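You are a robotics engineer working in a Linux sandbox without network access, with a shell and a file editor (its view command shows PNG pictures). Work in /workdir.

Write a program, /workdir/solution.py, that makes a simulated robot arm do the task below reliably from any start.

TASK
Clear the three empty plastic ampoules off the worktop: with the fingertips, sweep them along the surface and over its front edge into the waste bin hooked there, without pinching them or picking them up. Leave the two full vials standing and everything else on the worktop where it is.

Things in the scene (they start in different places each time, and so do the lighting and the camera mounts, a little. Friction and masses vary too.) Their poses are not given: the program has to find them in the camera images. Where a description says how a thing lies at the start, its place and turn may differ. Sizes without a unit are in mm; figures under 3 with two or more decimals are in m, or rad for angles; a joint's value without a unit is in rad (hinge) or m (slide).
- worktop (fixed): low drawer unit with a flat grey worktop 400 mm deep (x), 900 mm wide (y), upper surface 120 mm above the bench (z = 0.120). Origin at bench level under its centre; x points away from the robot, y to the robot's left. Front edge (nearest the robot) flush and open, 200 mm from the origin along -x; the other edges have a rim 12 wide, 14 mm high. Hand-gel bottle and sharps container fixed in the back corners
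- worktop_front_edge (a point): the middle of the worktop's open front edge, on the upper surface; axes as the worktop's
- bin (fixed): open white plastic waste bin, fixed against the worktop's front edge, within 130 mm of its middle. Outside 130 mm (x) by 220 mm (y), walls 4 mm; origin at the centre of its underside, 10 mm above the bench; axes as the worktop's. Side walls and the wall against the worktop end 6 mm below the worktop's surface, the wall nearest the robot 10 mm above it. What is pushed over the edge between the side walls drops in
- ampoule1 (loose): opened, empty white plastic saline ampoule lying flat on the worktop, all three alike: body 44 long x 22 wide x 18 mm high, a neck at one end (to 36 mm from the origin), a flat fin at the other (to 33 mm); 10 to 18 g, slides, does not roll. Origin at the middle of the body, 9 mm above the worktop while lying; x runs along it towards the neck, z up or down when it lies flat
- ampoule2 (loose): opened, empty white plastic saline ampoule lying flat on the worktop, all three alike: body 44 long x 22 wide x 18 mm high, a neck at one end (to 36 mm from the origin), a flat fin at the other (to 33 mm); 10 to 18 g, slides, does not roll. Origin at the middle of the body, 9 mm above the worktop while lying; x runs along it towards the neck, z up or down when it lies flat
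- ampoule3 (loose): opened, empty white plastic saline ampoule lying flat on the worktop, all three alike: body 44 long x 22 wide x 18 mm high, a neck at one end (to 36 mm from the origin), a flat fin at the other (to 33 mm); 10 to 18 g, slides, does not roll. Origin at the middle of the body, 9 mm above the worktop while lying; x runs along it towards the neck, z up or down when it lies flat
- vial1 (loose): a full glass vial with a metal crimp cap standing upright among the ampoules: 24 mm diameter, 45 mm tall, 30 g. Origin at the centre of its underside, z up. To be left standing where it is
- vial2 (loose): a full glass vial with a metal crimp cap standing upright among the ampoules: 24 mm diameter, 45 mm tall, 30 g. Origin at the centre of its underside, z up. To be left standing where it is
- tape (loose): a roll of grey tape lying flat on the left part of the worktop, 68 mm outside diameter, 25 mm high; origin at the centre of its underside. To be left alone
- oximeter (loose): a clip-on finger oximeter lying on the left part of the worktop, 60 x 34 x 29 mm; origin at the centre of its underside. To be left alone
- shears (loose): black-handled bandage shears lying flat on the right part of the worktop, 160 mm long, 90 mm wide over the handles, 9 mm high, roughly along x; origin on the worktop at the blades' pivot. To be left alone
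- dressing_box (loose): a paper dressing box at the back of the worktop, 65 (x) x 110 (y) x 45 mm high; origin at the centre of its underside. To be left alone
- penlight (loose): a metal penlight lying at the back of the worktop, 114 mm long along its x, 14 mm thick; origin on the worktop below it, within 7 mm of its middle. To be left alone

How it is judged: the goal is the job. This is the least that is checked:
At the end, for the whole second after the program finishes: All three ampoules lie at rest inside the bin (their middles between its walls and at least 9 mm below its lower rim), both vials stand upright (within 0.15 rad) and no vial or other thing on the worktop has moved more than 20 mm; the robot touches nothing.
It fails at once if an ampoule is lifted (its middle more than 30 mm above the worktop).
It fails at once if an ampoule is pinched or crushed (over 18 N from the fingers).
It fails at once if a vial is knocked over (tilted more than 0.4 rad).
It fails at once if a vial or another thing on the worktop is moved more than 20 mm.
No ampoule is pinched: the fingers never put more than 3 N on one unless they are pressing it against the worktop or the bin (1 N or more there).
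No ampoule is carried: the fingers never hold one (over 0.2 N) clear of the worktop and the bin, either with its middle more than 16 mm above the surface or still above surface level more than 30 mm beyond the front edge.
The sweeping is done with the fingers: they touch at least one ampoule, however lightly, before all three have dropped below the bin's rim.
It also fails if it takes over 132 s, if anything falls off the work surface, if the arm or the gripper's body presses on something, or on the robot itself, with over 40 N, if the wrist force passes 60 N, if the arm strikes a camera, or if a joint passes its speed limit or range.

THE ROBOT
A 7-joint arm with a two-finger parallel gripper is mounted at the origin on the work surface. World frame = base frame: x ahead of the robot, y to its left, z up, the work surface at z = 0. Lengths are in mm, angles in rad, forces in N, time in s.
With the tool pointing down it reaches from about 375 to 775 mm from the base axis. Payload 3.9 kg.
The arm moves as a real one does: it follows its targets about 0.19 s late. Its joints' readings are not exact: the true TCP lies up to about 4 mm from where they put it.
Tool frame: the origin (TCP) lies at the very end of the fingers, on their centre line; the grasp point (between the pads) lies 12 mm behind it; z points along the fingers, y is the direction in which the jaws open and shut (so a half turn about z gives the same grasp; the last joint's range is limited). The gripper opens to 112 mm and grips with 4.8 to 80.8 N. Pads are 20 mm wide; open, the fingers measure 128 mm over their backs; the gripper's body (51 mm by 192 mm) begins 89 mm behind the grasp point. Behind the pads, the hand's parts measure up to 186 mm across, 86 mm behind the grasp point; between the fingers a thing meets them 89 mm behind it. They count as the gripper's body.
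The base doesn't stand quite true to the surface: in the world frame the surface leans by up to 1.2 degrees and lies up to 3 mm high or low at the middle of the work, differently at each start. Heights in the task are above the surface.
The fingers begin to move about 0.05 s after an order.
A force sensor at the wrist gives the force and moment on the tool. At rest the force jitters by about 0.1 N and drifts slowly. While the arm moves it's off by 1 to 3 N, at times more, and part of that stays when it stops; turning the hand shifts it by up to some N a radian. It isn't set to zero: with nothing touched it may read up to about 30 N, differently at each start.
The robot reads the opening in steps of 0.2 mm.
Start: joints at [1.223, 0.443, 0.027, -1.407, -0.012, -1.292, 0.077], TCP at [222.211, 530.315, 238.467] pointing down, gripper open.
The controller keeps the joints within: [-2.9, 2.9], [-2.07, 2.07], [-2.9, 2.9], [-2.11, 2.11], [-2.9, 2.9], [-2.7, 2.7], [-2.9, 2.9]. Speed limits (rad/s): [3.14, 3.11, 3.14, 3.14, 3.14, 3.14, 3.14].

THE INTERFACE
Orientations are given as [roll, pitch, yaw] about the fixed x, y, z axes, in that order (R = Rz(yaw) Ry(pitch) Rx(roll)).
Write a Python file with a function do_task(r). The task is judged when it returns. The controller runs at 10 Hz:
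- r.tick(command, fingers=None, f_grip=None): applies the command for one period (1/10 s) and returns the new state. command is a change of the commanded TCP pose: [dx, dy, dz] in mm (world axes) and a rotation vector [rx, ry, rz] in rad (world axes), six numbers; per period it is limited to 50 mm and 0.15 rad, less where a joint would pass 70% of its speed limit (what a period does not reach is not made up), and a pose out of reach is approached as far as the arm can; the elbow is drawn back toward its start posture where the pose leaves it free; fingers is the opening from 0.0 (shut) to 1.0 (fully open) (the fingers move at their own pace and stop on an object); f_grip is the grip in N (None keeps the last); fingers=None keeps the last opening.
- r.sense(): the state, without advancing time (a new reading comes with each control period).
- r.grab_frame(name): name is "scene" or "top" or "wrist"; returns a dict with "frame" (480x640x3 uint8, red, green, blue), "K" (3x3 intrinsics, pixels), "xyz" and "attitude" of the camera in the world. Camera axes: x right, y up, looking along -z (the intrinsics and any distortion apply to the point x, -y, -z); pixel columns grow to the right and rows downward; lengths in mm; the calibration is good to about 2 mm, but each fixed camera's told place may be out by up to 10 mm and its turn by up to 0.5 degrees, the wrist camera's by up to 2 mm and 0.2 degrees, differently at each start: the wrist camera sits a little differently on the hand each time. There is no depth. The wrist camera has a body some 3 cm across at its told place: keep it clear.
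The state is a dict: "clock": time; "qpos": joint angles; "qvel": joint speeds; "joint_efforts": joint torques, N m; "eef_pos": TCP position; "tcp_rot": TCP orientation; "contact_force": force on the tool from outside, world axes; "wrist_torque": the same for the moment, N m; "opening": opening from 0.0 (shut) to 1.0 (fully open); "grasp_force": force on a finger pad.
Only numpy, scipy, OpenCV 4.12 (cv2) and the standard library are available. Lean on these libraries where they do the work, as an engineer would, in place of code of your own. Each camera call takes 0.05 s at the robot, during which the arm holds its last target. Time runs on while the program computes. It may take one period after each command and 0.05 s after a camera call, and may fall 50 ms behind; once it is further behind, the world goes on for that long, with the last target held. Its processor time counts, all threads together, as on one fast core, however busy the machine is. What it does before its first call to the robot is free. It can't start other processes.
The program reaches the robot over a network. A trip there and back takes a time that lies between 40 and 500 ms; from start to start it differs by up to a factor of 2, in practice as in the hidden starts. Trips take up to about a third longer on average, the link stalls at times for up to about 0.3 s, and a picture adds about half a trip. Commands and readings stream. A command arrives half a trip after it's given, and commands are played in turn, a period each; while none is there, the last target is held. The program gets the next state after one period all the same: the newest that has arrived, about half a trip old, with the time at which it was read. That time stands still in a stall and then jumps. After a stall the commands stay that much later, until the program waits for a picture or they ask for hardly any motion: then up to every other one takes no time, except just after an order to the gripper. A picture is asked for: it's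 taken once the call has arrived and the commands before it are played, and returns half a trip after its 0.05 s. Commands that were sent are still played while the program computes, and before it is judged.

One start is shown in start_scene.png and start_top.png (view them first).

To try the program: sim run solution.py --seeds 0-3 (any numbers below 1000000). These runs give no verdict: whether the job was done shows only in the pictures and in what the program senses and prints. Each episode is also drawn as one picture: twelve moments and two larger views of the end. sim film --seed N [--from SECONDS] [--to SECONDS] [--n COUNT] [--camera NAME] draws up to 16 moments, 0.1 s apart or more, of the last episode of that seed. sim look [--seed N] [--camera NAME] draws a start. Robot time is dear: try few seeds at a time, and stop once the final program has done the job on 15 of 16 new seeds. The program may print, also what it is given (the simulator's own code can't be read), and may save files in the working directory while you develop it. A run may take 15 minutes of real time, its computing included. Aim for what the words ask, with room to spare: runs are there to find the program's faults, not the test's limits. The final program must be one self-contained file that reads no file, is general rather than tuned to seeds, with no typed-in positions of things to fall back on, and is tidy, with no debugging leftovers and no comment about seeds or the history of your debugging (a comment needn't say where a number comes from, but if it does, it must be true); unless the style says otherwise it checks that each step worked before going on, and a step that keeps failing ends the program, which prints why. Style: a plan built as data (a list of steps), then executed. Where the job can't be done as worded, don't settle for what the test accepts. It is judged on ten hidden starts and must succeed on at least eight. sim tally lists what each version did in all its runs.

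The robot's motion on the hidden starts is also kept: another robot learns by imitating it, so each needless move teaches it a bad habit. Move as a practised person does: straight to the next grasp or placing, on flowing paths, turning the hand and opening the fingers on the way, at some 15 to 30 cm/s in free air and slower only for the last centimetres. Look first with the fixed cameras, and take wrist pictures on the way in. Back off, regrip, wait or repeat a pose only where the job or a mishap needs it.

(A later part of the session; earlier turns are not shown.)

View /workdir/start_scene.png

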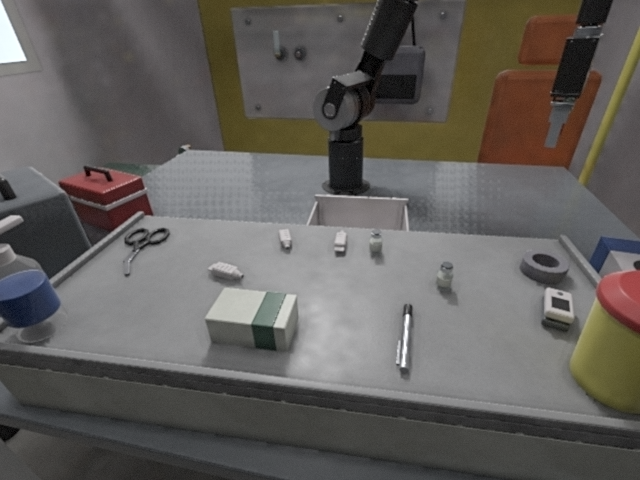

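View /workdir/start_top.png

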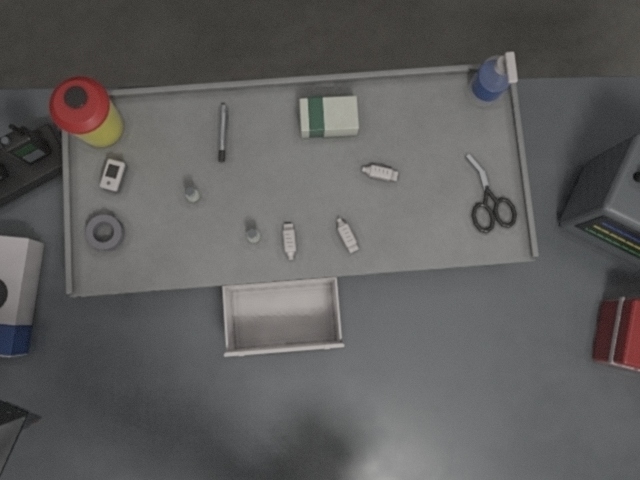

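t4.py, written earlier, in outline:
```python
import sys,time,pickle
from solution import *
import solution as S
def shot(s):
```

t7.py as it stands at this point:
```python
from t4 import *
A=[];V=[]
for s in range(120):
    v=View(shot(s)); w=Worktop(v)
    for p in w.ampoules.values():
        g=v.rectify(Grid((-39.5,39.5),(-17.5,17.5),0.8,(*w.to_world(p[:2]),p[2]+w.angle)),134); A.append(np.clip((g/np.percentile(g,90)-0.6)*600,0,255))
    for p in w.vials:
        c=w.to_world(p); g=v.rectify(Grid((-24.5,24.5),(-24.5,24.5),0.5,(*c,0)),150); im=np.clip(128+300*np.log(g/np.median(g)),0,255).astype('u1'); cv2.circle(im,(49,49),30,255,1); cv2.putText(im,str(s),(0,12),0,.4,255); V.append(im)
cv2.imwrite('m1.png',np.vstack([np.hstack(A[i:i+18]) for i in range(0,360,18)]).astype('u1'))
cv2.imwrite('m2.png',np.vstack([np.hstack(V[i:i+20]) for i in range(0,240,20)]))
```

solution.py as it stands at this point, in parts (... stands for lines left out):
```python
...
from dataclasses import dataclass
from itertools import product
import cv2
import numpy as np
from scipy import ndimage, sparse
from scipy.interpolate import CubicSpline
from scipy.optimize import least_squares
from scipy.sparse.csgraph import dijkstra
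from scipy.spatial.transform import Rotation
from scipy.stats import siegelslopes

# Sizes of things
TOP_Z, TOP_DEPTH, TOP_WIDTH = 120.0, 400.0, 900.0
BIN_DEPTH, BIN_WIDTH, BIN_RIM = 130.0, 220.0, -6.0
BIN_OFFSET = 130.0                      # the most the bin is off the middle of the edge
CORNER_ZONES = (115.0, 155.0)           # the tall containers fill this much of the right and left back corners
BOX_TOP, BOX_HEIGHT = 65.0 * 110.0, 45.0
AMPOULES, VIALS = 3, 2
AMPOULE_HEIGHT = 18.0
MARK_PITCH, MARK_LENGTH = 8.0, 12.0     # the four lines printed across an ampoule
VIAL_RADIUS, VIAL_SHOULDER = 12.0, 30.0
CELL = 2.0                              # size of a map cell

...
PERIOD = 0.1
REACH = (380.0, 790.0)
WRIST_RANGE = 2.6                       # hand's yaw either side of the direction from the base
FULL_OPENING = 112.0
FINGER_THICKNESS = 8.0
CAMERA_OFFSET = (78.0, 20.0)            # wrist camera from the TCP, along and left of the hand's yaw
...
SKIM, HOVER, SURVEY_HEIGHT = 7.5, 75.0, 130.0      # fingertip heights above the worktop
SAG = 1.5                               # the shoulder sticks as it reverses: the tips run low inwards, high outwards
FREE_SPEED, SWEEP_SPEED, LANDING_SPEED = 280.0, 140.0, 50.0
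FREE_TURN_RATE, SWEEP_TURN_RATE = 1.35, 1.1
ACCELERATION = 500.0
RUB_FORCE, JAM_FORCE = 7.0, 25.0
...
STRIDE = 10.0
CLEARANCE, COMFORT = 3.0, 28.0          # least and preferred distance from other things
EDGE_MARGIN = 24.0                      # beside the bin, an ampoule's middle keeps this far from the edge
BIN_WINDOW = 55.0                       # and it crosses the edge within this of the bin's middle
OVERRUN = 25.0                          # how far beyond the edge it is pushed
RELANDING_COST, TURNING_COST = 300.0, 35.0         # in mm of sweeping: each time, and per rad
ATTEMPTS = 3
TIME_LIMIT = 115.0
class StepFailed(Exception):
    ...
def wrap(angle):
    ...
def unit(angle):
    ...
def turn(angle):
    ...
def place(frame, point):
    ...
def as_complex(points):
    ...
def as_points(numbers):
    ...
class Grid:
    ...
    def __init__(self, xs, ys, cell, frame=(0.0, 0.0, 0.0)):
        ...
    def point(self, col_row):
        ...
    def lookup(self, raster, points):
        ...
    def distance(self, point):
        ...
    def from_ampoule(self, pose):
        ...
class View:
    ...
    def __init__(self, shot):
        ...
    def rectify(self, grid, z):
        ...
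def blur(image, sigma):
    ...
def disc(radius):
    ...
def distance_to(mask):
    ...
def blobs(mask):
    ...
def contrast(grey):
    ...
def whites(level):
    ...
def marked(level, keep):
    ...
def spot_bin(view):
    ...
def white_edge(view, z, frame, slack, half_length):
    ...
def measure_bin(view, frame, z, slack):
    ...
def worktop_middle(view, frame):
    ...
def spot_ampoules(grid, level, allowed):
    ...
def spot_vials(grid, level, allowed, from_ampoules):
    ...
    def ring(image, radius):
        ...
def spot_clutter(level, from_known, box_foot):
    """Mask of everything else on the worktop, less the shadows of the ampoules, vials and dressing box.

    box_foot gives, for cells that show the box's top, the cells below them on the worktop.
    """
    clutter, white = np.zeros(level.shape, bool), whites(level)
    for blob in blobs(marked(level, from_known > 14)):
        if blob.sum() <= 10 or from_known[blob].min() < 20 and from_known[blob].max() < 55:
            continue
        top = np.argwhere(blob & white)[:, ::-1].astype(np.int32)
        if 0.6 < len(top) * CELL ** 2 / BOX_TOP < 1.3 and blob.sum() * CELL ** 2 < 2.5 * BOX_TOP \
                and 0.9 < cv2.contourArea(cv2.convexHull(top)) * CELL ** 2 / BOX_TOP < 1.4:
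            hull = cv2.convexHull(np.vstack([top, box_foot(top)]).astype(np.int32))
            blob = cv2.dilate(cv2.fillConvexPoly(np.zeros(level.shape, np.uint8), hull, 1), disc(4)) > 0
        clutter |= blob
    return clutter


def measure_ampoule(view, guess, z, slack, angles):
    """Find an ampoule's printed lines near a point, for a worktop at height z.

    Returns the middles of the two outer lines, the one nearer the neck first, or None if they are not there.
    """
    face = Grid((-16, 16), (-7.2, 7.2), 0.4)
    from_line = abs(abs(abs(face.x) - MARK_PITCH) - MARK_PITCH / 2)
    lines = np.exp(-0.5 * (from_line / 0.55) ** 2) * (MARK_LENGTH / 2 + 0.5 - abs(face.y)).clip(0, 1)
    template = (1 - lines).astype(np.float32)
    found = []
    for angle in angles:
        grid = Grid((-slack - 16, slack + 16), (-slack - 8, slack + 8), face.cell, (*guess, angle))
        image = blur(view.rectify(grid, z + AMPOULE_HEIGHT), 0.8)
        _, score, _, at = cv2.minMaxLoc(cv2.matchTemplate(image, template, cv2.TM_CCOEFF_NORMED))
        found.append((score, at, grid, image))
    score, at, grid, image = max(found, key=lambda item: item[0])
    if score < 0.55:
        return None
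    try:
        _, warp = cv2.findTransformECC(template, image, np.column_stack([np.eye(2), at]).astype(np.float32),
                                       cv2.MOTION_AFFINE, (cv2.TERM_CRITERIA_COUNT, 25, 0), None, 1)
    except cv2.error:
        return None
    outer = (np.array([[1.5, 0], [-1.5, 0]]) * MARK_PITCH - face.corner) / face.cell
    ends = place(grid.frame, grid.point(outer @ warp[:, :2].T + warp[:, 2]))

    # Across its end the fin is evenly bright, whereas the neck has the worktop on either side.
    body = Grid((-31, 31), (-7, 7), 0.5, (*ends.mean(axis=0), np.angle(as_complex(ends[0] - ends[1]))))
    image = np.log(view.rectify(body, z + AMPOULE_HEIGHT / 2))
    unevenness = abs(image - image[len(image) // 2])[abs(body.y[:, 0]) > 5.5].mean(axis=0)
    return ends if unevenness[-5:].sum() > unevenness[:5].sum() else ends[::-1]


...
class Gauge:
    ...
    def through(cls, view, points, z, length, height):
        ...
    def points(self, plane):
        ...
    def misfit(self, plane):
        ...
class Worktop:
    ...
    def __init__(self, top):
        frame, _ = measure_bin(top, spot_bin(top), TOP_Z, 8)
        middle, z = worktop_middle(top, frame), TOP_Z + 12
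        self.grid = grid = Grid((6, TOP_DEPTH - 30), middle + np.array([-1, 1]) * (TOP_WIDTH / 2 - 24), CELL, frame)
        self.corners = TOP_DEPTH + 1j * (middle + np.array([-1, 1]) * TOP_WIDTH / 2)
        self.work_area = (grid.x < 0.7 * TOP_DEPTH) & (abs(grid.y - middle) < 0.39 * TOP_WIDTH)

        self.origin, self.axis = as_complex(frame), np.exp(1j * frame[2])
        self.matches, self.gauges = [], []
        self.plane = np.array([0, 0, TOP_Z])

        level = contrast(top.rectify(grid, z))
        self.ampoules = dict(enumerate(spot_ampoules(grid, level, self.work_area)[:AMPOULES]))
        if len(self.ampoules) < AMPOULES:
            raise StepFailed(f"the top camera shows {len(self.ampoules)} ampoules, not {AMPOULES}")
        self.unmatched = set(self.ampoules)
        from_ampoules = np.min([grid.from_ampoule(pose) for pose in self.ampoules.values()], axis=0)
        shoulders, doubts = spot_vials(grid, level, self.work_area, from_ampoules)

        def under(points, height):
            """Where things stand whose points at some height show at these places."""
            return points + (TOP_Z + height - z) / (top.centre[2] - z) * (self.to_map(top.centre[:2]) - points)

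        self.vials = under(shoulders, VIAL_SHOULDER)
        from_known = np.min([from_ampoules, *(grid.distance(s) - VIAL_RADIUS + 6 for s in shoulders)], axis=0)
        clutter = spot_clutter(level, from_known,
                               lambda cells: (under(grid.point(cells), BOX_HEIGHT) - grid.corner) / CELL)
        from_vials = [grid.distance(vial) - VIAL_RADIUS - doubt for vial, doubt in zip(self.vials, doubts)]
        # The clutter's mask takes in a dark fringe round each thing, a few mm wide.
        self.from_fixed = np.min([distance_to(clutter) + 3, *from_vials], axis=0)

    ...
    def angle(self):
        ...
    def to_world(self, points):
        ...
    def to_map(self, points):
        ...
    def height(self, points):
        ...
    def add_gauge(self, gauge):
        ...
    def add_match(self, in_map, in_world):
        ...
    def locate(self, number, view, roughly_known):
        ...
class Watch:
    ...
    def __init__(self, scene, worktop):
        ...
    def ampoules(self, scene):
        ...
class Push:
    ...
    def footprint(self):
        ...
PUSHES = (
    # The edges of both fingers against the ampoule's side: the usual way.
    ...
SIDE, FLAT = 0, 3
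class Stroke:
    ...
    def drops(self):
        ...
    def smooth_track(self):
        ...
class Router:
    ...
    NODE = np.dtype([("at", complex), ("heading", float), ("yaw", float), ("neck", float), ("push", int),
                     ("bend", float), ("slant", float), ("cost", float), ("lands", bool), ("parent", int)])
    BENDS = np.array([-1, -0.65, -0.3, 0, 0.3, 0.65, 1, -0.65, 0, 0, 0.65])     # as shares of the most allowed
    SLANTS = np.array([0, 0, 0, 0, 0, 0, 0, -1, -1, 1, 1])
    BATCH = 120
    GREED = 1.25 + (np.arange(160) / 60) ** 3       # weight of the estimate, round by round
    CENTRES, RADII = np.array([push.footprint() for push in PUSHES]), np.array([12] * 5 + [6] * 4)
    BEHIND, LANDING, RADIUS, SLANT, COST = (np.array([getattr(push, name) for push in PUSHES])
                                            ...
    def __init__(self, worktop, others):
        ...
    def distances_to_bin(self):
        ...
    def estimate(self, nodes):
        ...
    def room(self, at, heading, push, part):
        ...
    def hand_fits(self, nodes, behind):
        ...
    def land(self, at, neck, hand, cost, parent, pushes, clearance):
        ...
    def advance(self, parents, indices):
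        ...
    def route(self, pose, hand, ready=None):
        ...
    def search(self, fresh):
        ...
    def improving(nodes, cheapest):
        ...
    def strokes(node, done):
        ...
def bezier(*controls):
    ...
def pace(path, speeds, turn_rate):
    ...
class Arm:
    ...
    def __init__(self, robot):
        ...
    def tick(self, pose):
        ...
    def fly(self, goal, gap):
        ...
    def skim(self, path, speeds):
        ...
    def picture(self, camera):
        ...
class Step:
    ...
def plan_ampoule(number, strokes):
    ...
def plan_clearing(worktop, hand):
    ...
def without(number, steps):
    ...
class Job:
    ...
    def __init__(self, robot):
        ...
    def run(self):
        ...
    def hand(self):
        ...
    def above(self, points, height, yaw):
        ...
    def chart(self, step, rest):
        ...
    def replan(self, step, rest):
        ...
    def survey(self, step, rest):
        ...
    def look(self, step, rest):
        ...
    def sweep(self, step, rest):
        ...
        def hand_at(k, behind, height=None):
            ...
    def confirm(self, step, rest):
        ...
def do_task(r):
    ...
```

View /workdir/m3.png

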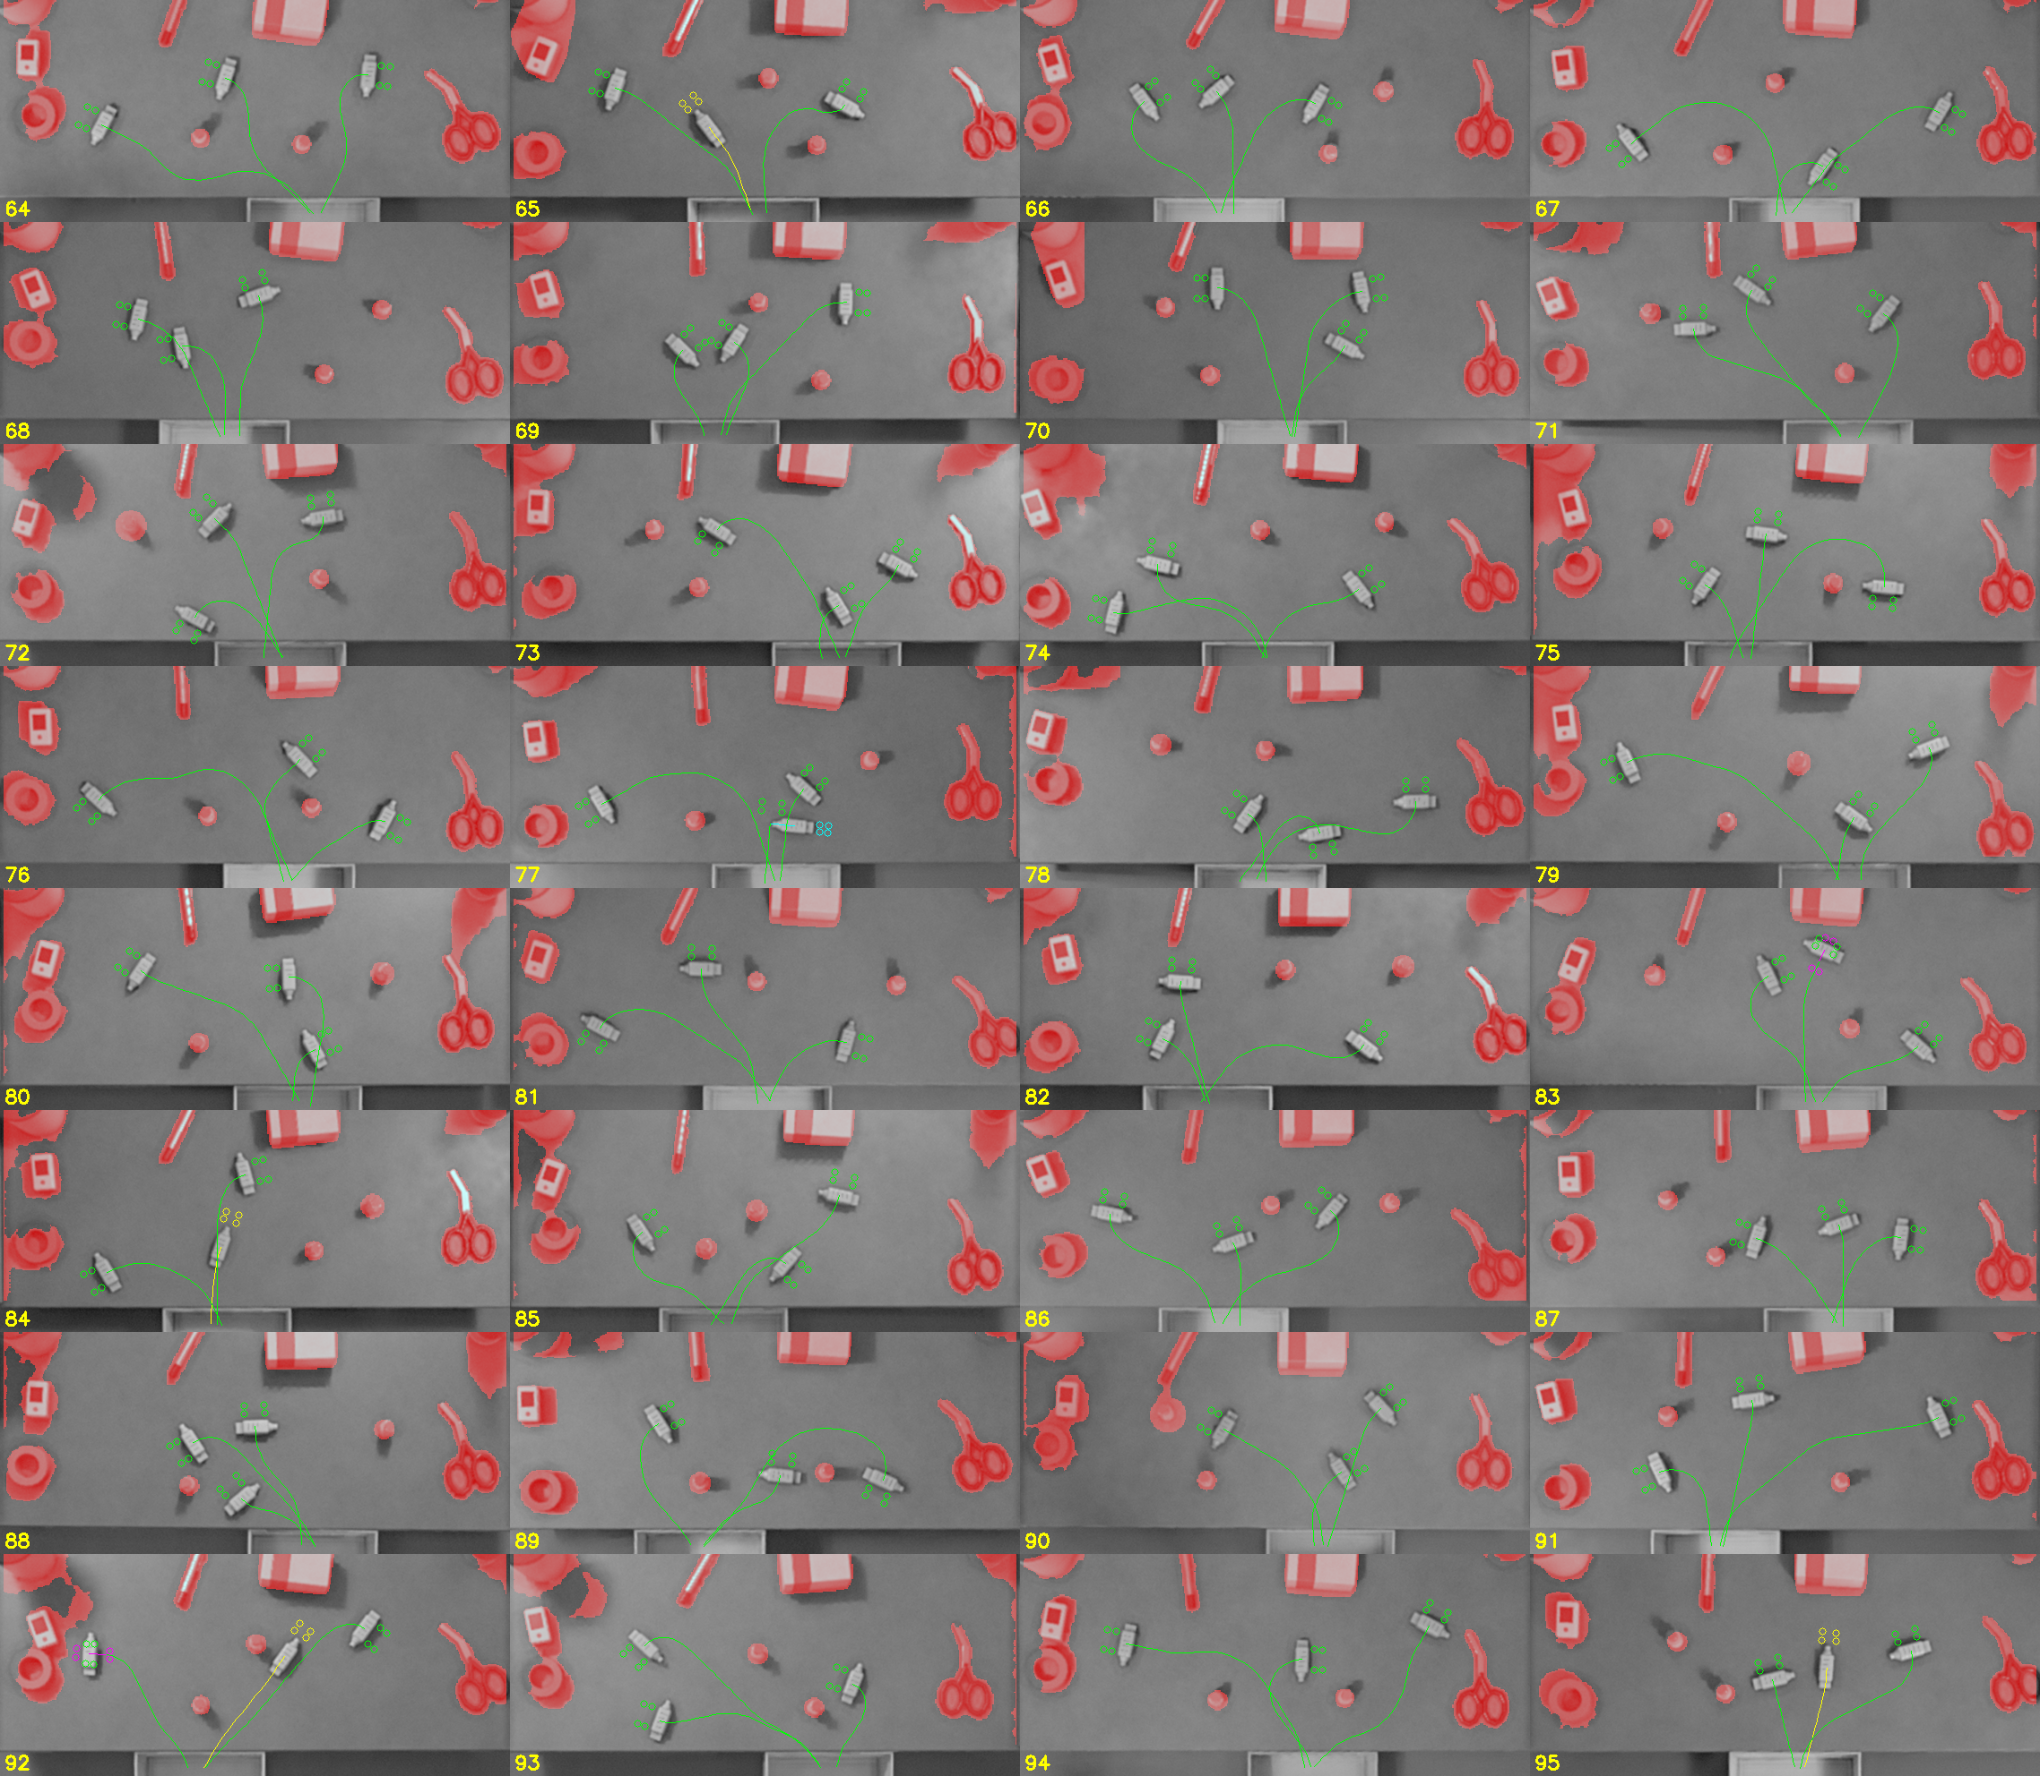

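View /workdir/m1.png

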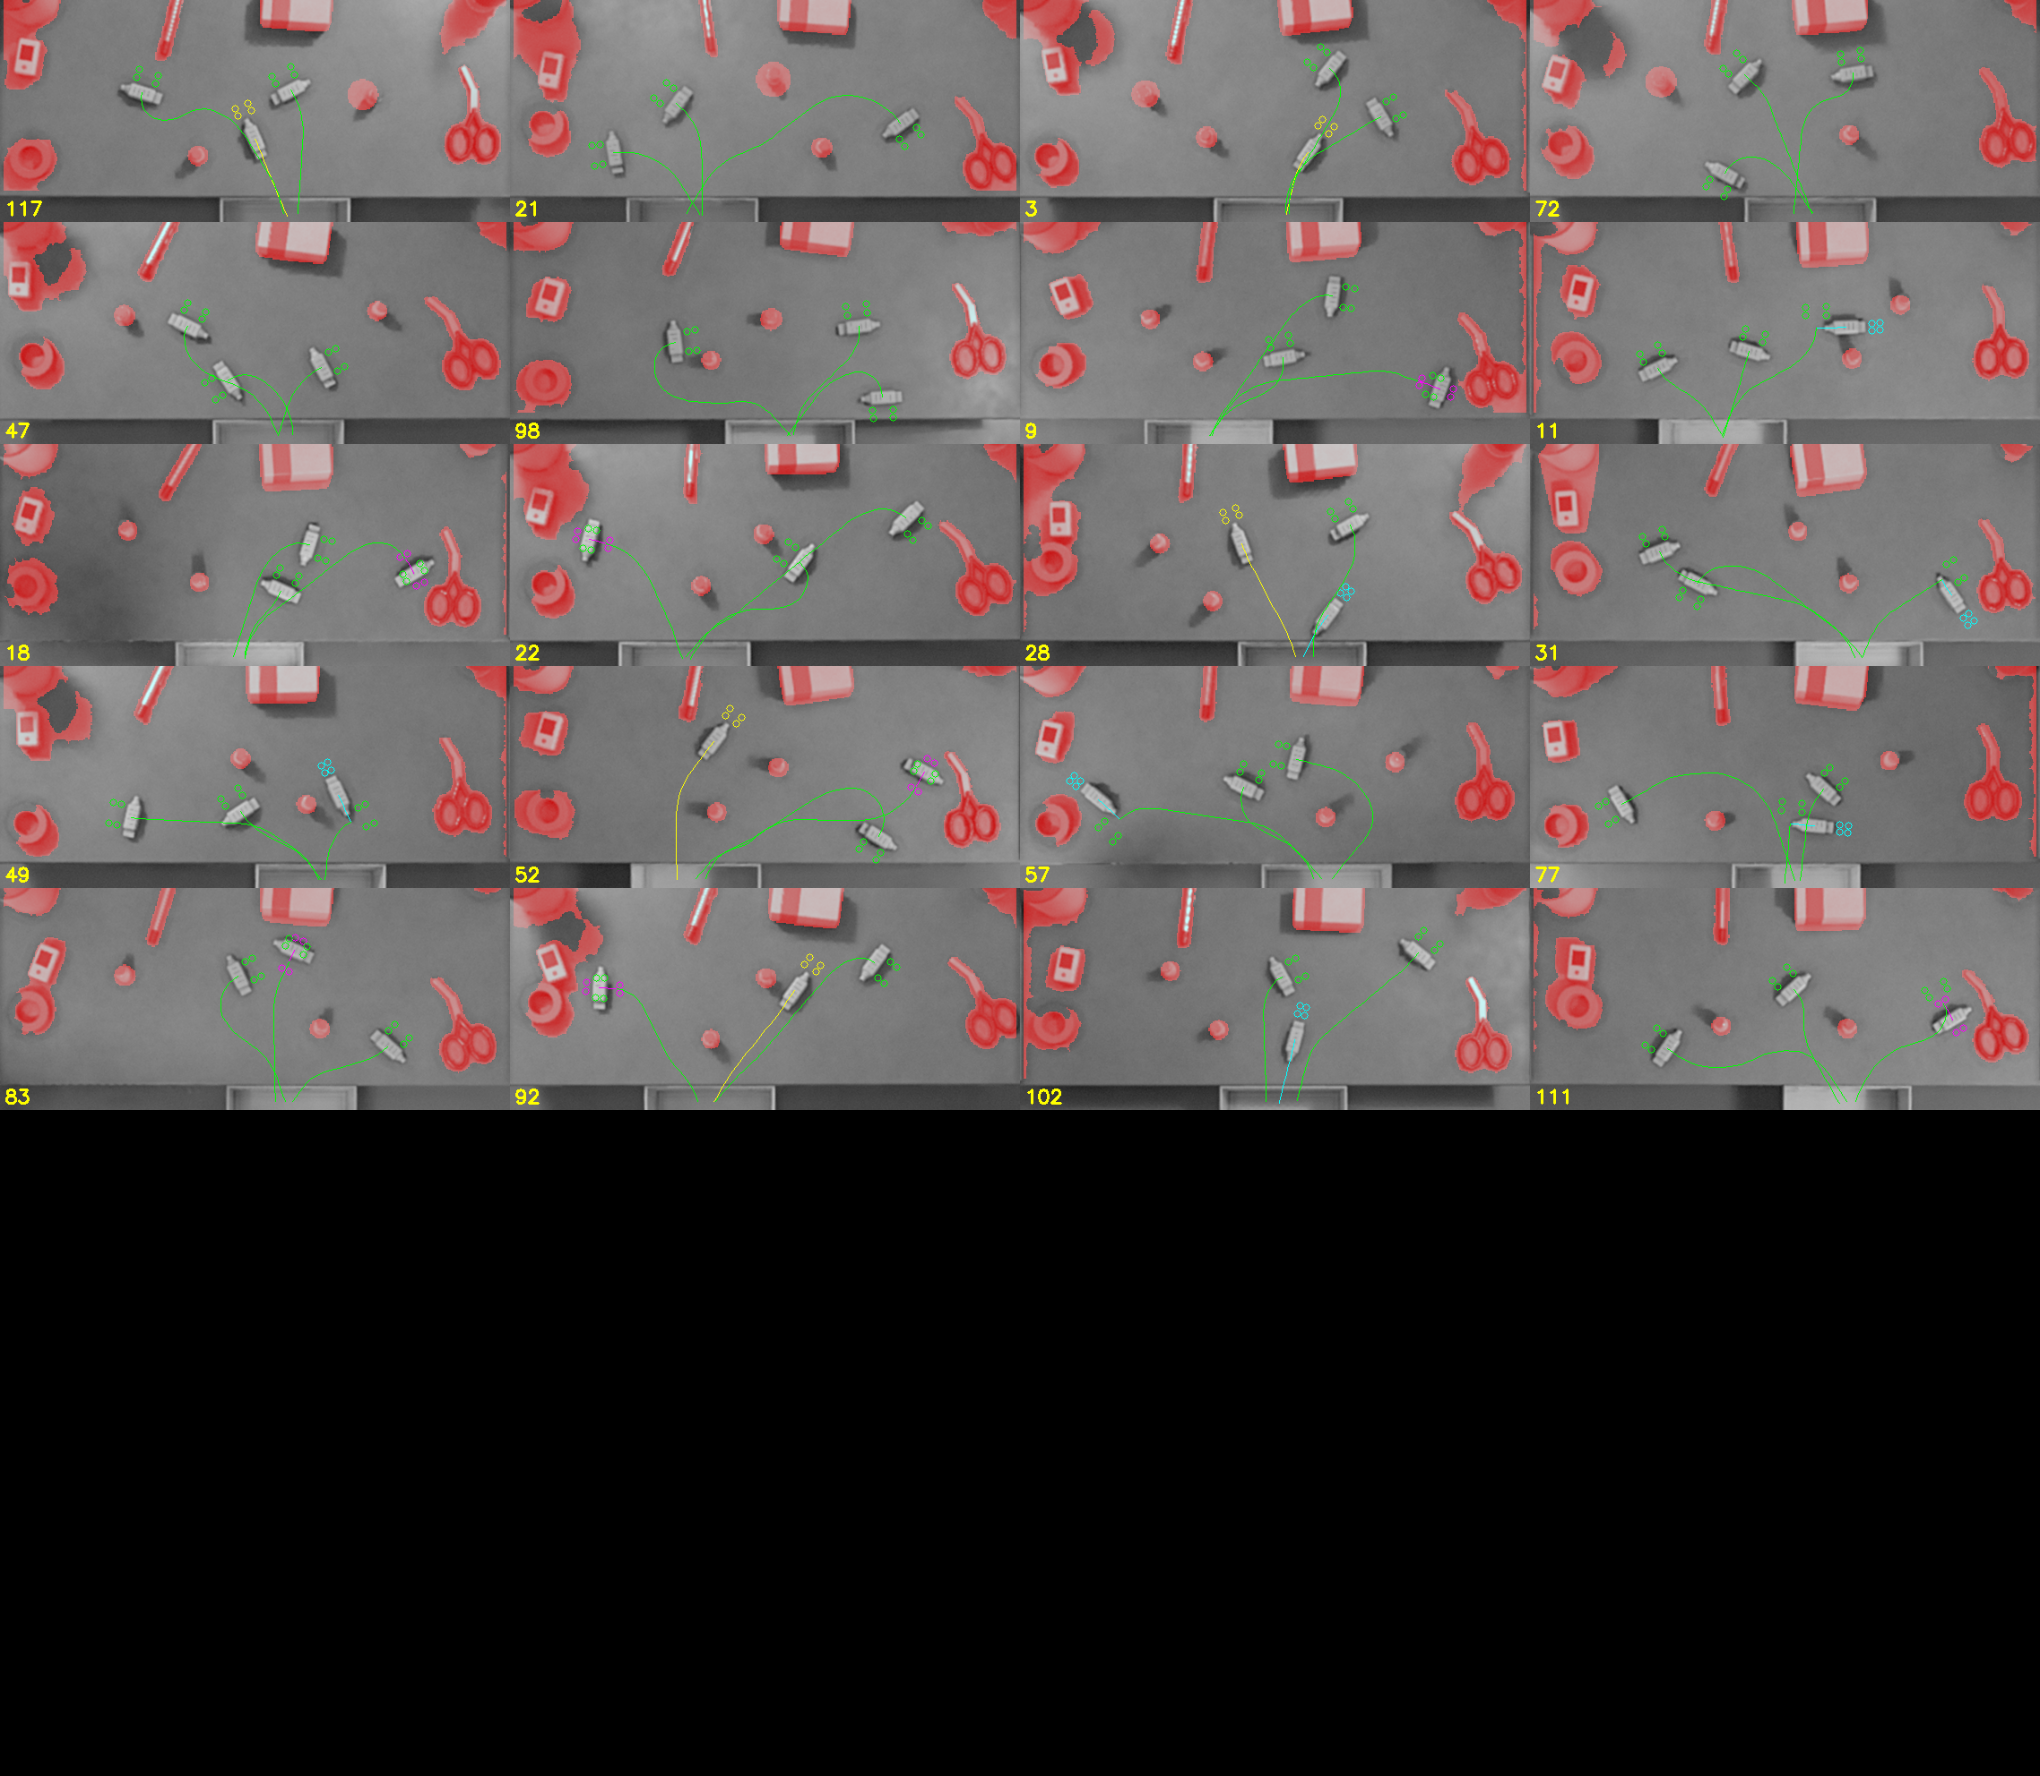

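```bash
cd /workdir; python3 - <<'E'
s=open('solution.py').read()
def rep(a,b,c=1):
    global s
    assert s.count(a)>=1,a
    s=s.replace(a,b)
rep("BOX_TOP, BOX_HEIGHT = 65.0 * 110.0, 45.0","BOX_SIZE, BOX_HEIGHT = (65.0, 110.0), 45.0\nTAPE_RADIUS, TAPE_HEIGHT = 34.0, 25.0")
a=s.index("        if 0.6 < len(top)"); b=s.index("            hull = cv2.convexHull(np.vstack")
s=s[:a]+'''        if len(top) and np.allclose(np.sort(cv2.minAreaRect(top)[1]) * CELL, np.add(BOX_SIZE, 6), atol=12):
'''+s[b:]
rep('''def measure_ampoule(''','''def spot_tape(grid, level, allowed):
    """Place of the top of the roll of tape, which is nearly as grey as the worktop, from its round edge."""
    window = Grid((-TAPE_RADIUS - 4, TAPE_RADIUS + 4), (-TAPE_RADIUS - 4, TAPE_RADIUS + 4), CELL)
    radius = window.distance((0, 0))
    edge, face = abs(radius - TAPE_RADIUS) < 2, abs(radius - 0.8 * TAPE_RADIUS) < 2
    edges = np.hypot(*np.gradient(blur(level, 0.7))).clip(0, 0.06)
    score = cv2.filter2D(edges, -1, edge / edge.sum() - 0.7 * face / face.sum())
    return grid.point(cv2.minMaxLoc(score * allowed)[3])


def measure_ampoule(''')
rep('''        # The clutter's mask takes in a dark fringe round each thing, a few mm wide.
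        self.from_fixed = np.min([distance_to(clutter) + 3, *from_vials], axis=0)
''','''        tape = under(spot_tape(grid, level, (grid.y > middle + TOP_WIDTH / 4) & (grid.x < 0.6 * TOP_DEPTH)
                               & (from_ampoules > TAPE_RADIUS)), TAPE_HEIGHT)
        # The clutter's mask takes in a dark fringe round each thing, a few mm wide.
        self.from_fixed = np.min([distance_to(clutter) + 3, grid.distance(tape) - TAPE_RADIUS, *from_vials], axis=0)
''')
open('solution.py','w').write(s)
E
cat > t9.py <<'E'
from t4 import *
T=[];o=S.spot_tape
def f(*a):
    global at; at=o(*a); return at
S.spot_tape=f
for s in range(120):
    v=View(shot(s)); w=Worktop(v); g=Grid((at[0]-59.5,at[0]+59.5),(at[1]-59.5,at[1]+59.5),1,w.grid.frame)
    x=v.rectify(g,132); im=np.repeat(np.clip(128+200*np.log(x/np.median(x)),0,255)[...,None],3,2).astype('u1'); cv2.circle(im,(59,59),35,(0,255,0),1); T.append(im)
cv2.imwrite('m3.png',np.vstack([np.hstack(T[i:i+15]) for i in range(0,120,15)]))
E
OMP_NUM_THREADS=1 python3 t4.py "range(120)" > o.txt; grep -E "REPLAN|PERC|flat" o.txt;awk 'NF<6' o.txt; python3 t9.py
```

View /workdir/m3.png

View /workdir/m2.png

```text
9 0.50 0.78 side20 side33 flat5 side40
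18 0.49 0.57 side14 side26 flat4 side37
22 0.53 0.85 flat4 side25 side30 side47
52 0.34 1.04 neck26 side42 flat4 side43
83 0.43 0.41 side20 side27 flat3 side25
92 0.39 0.65 neck24 flat4 side25 side38
111 0.65 0.77 side22 flat4 side25 side36
```

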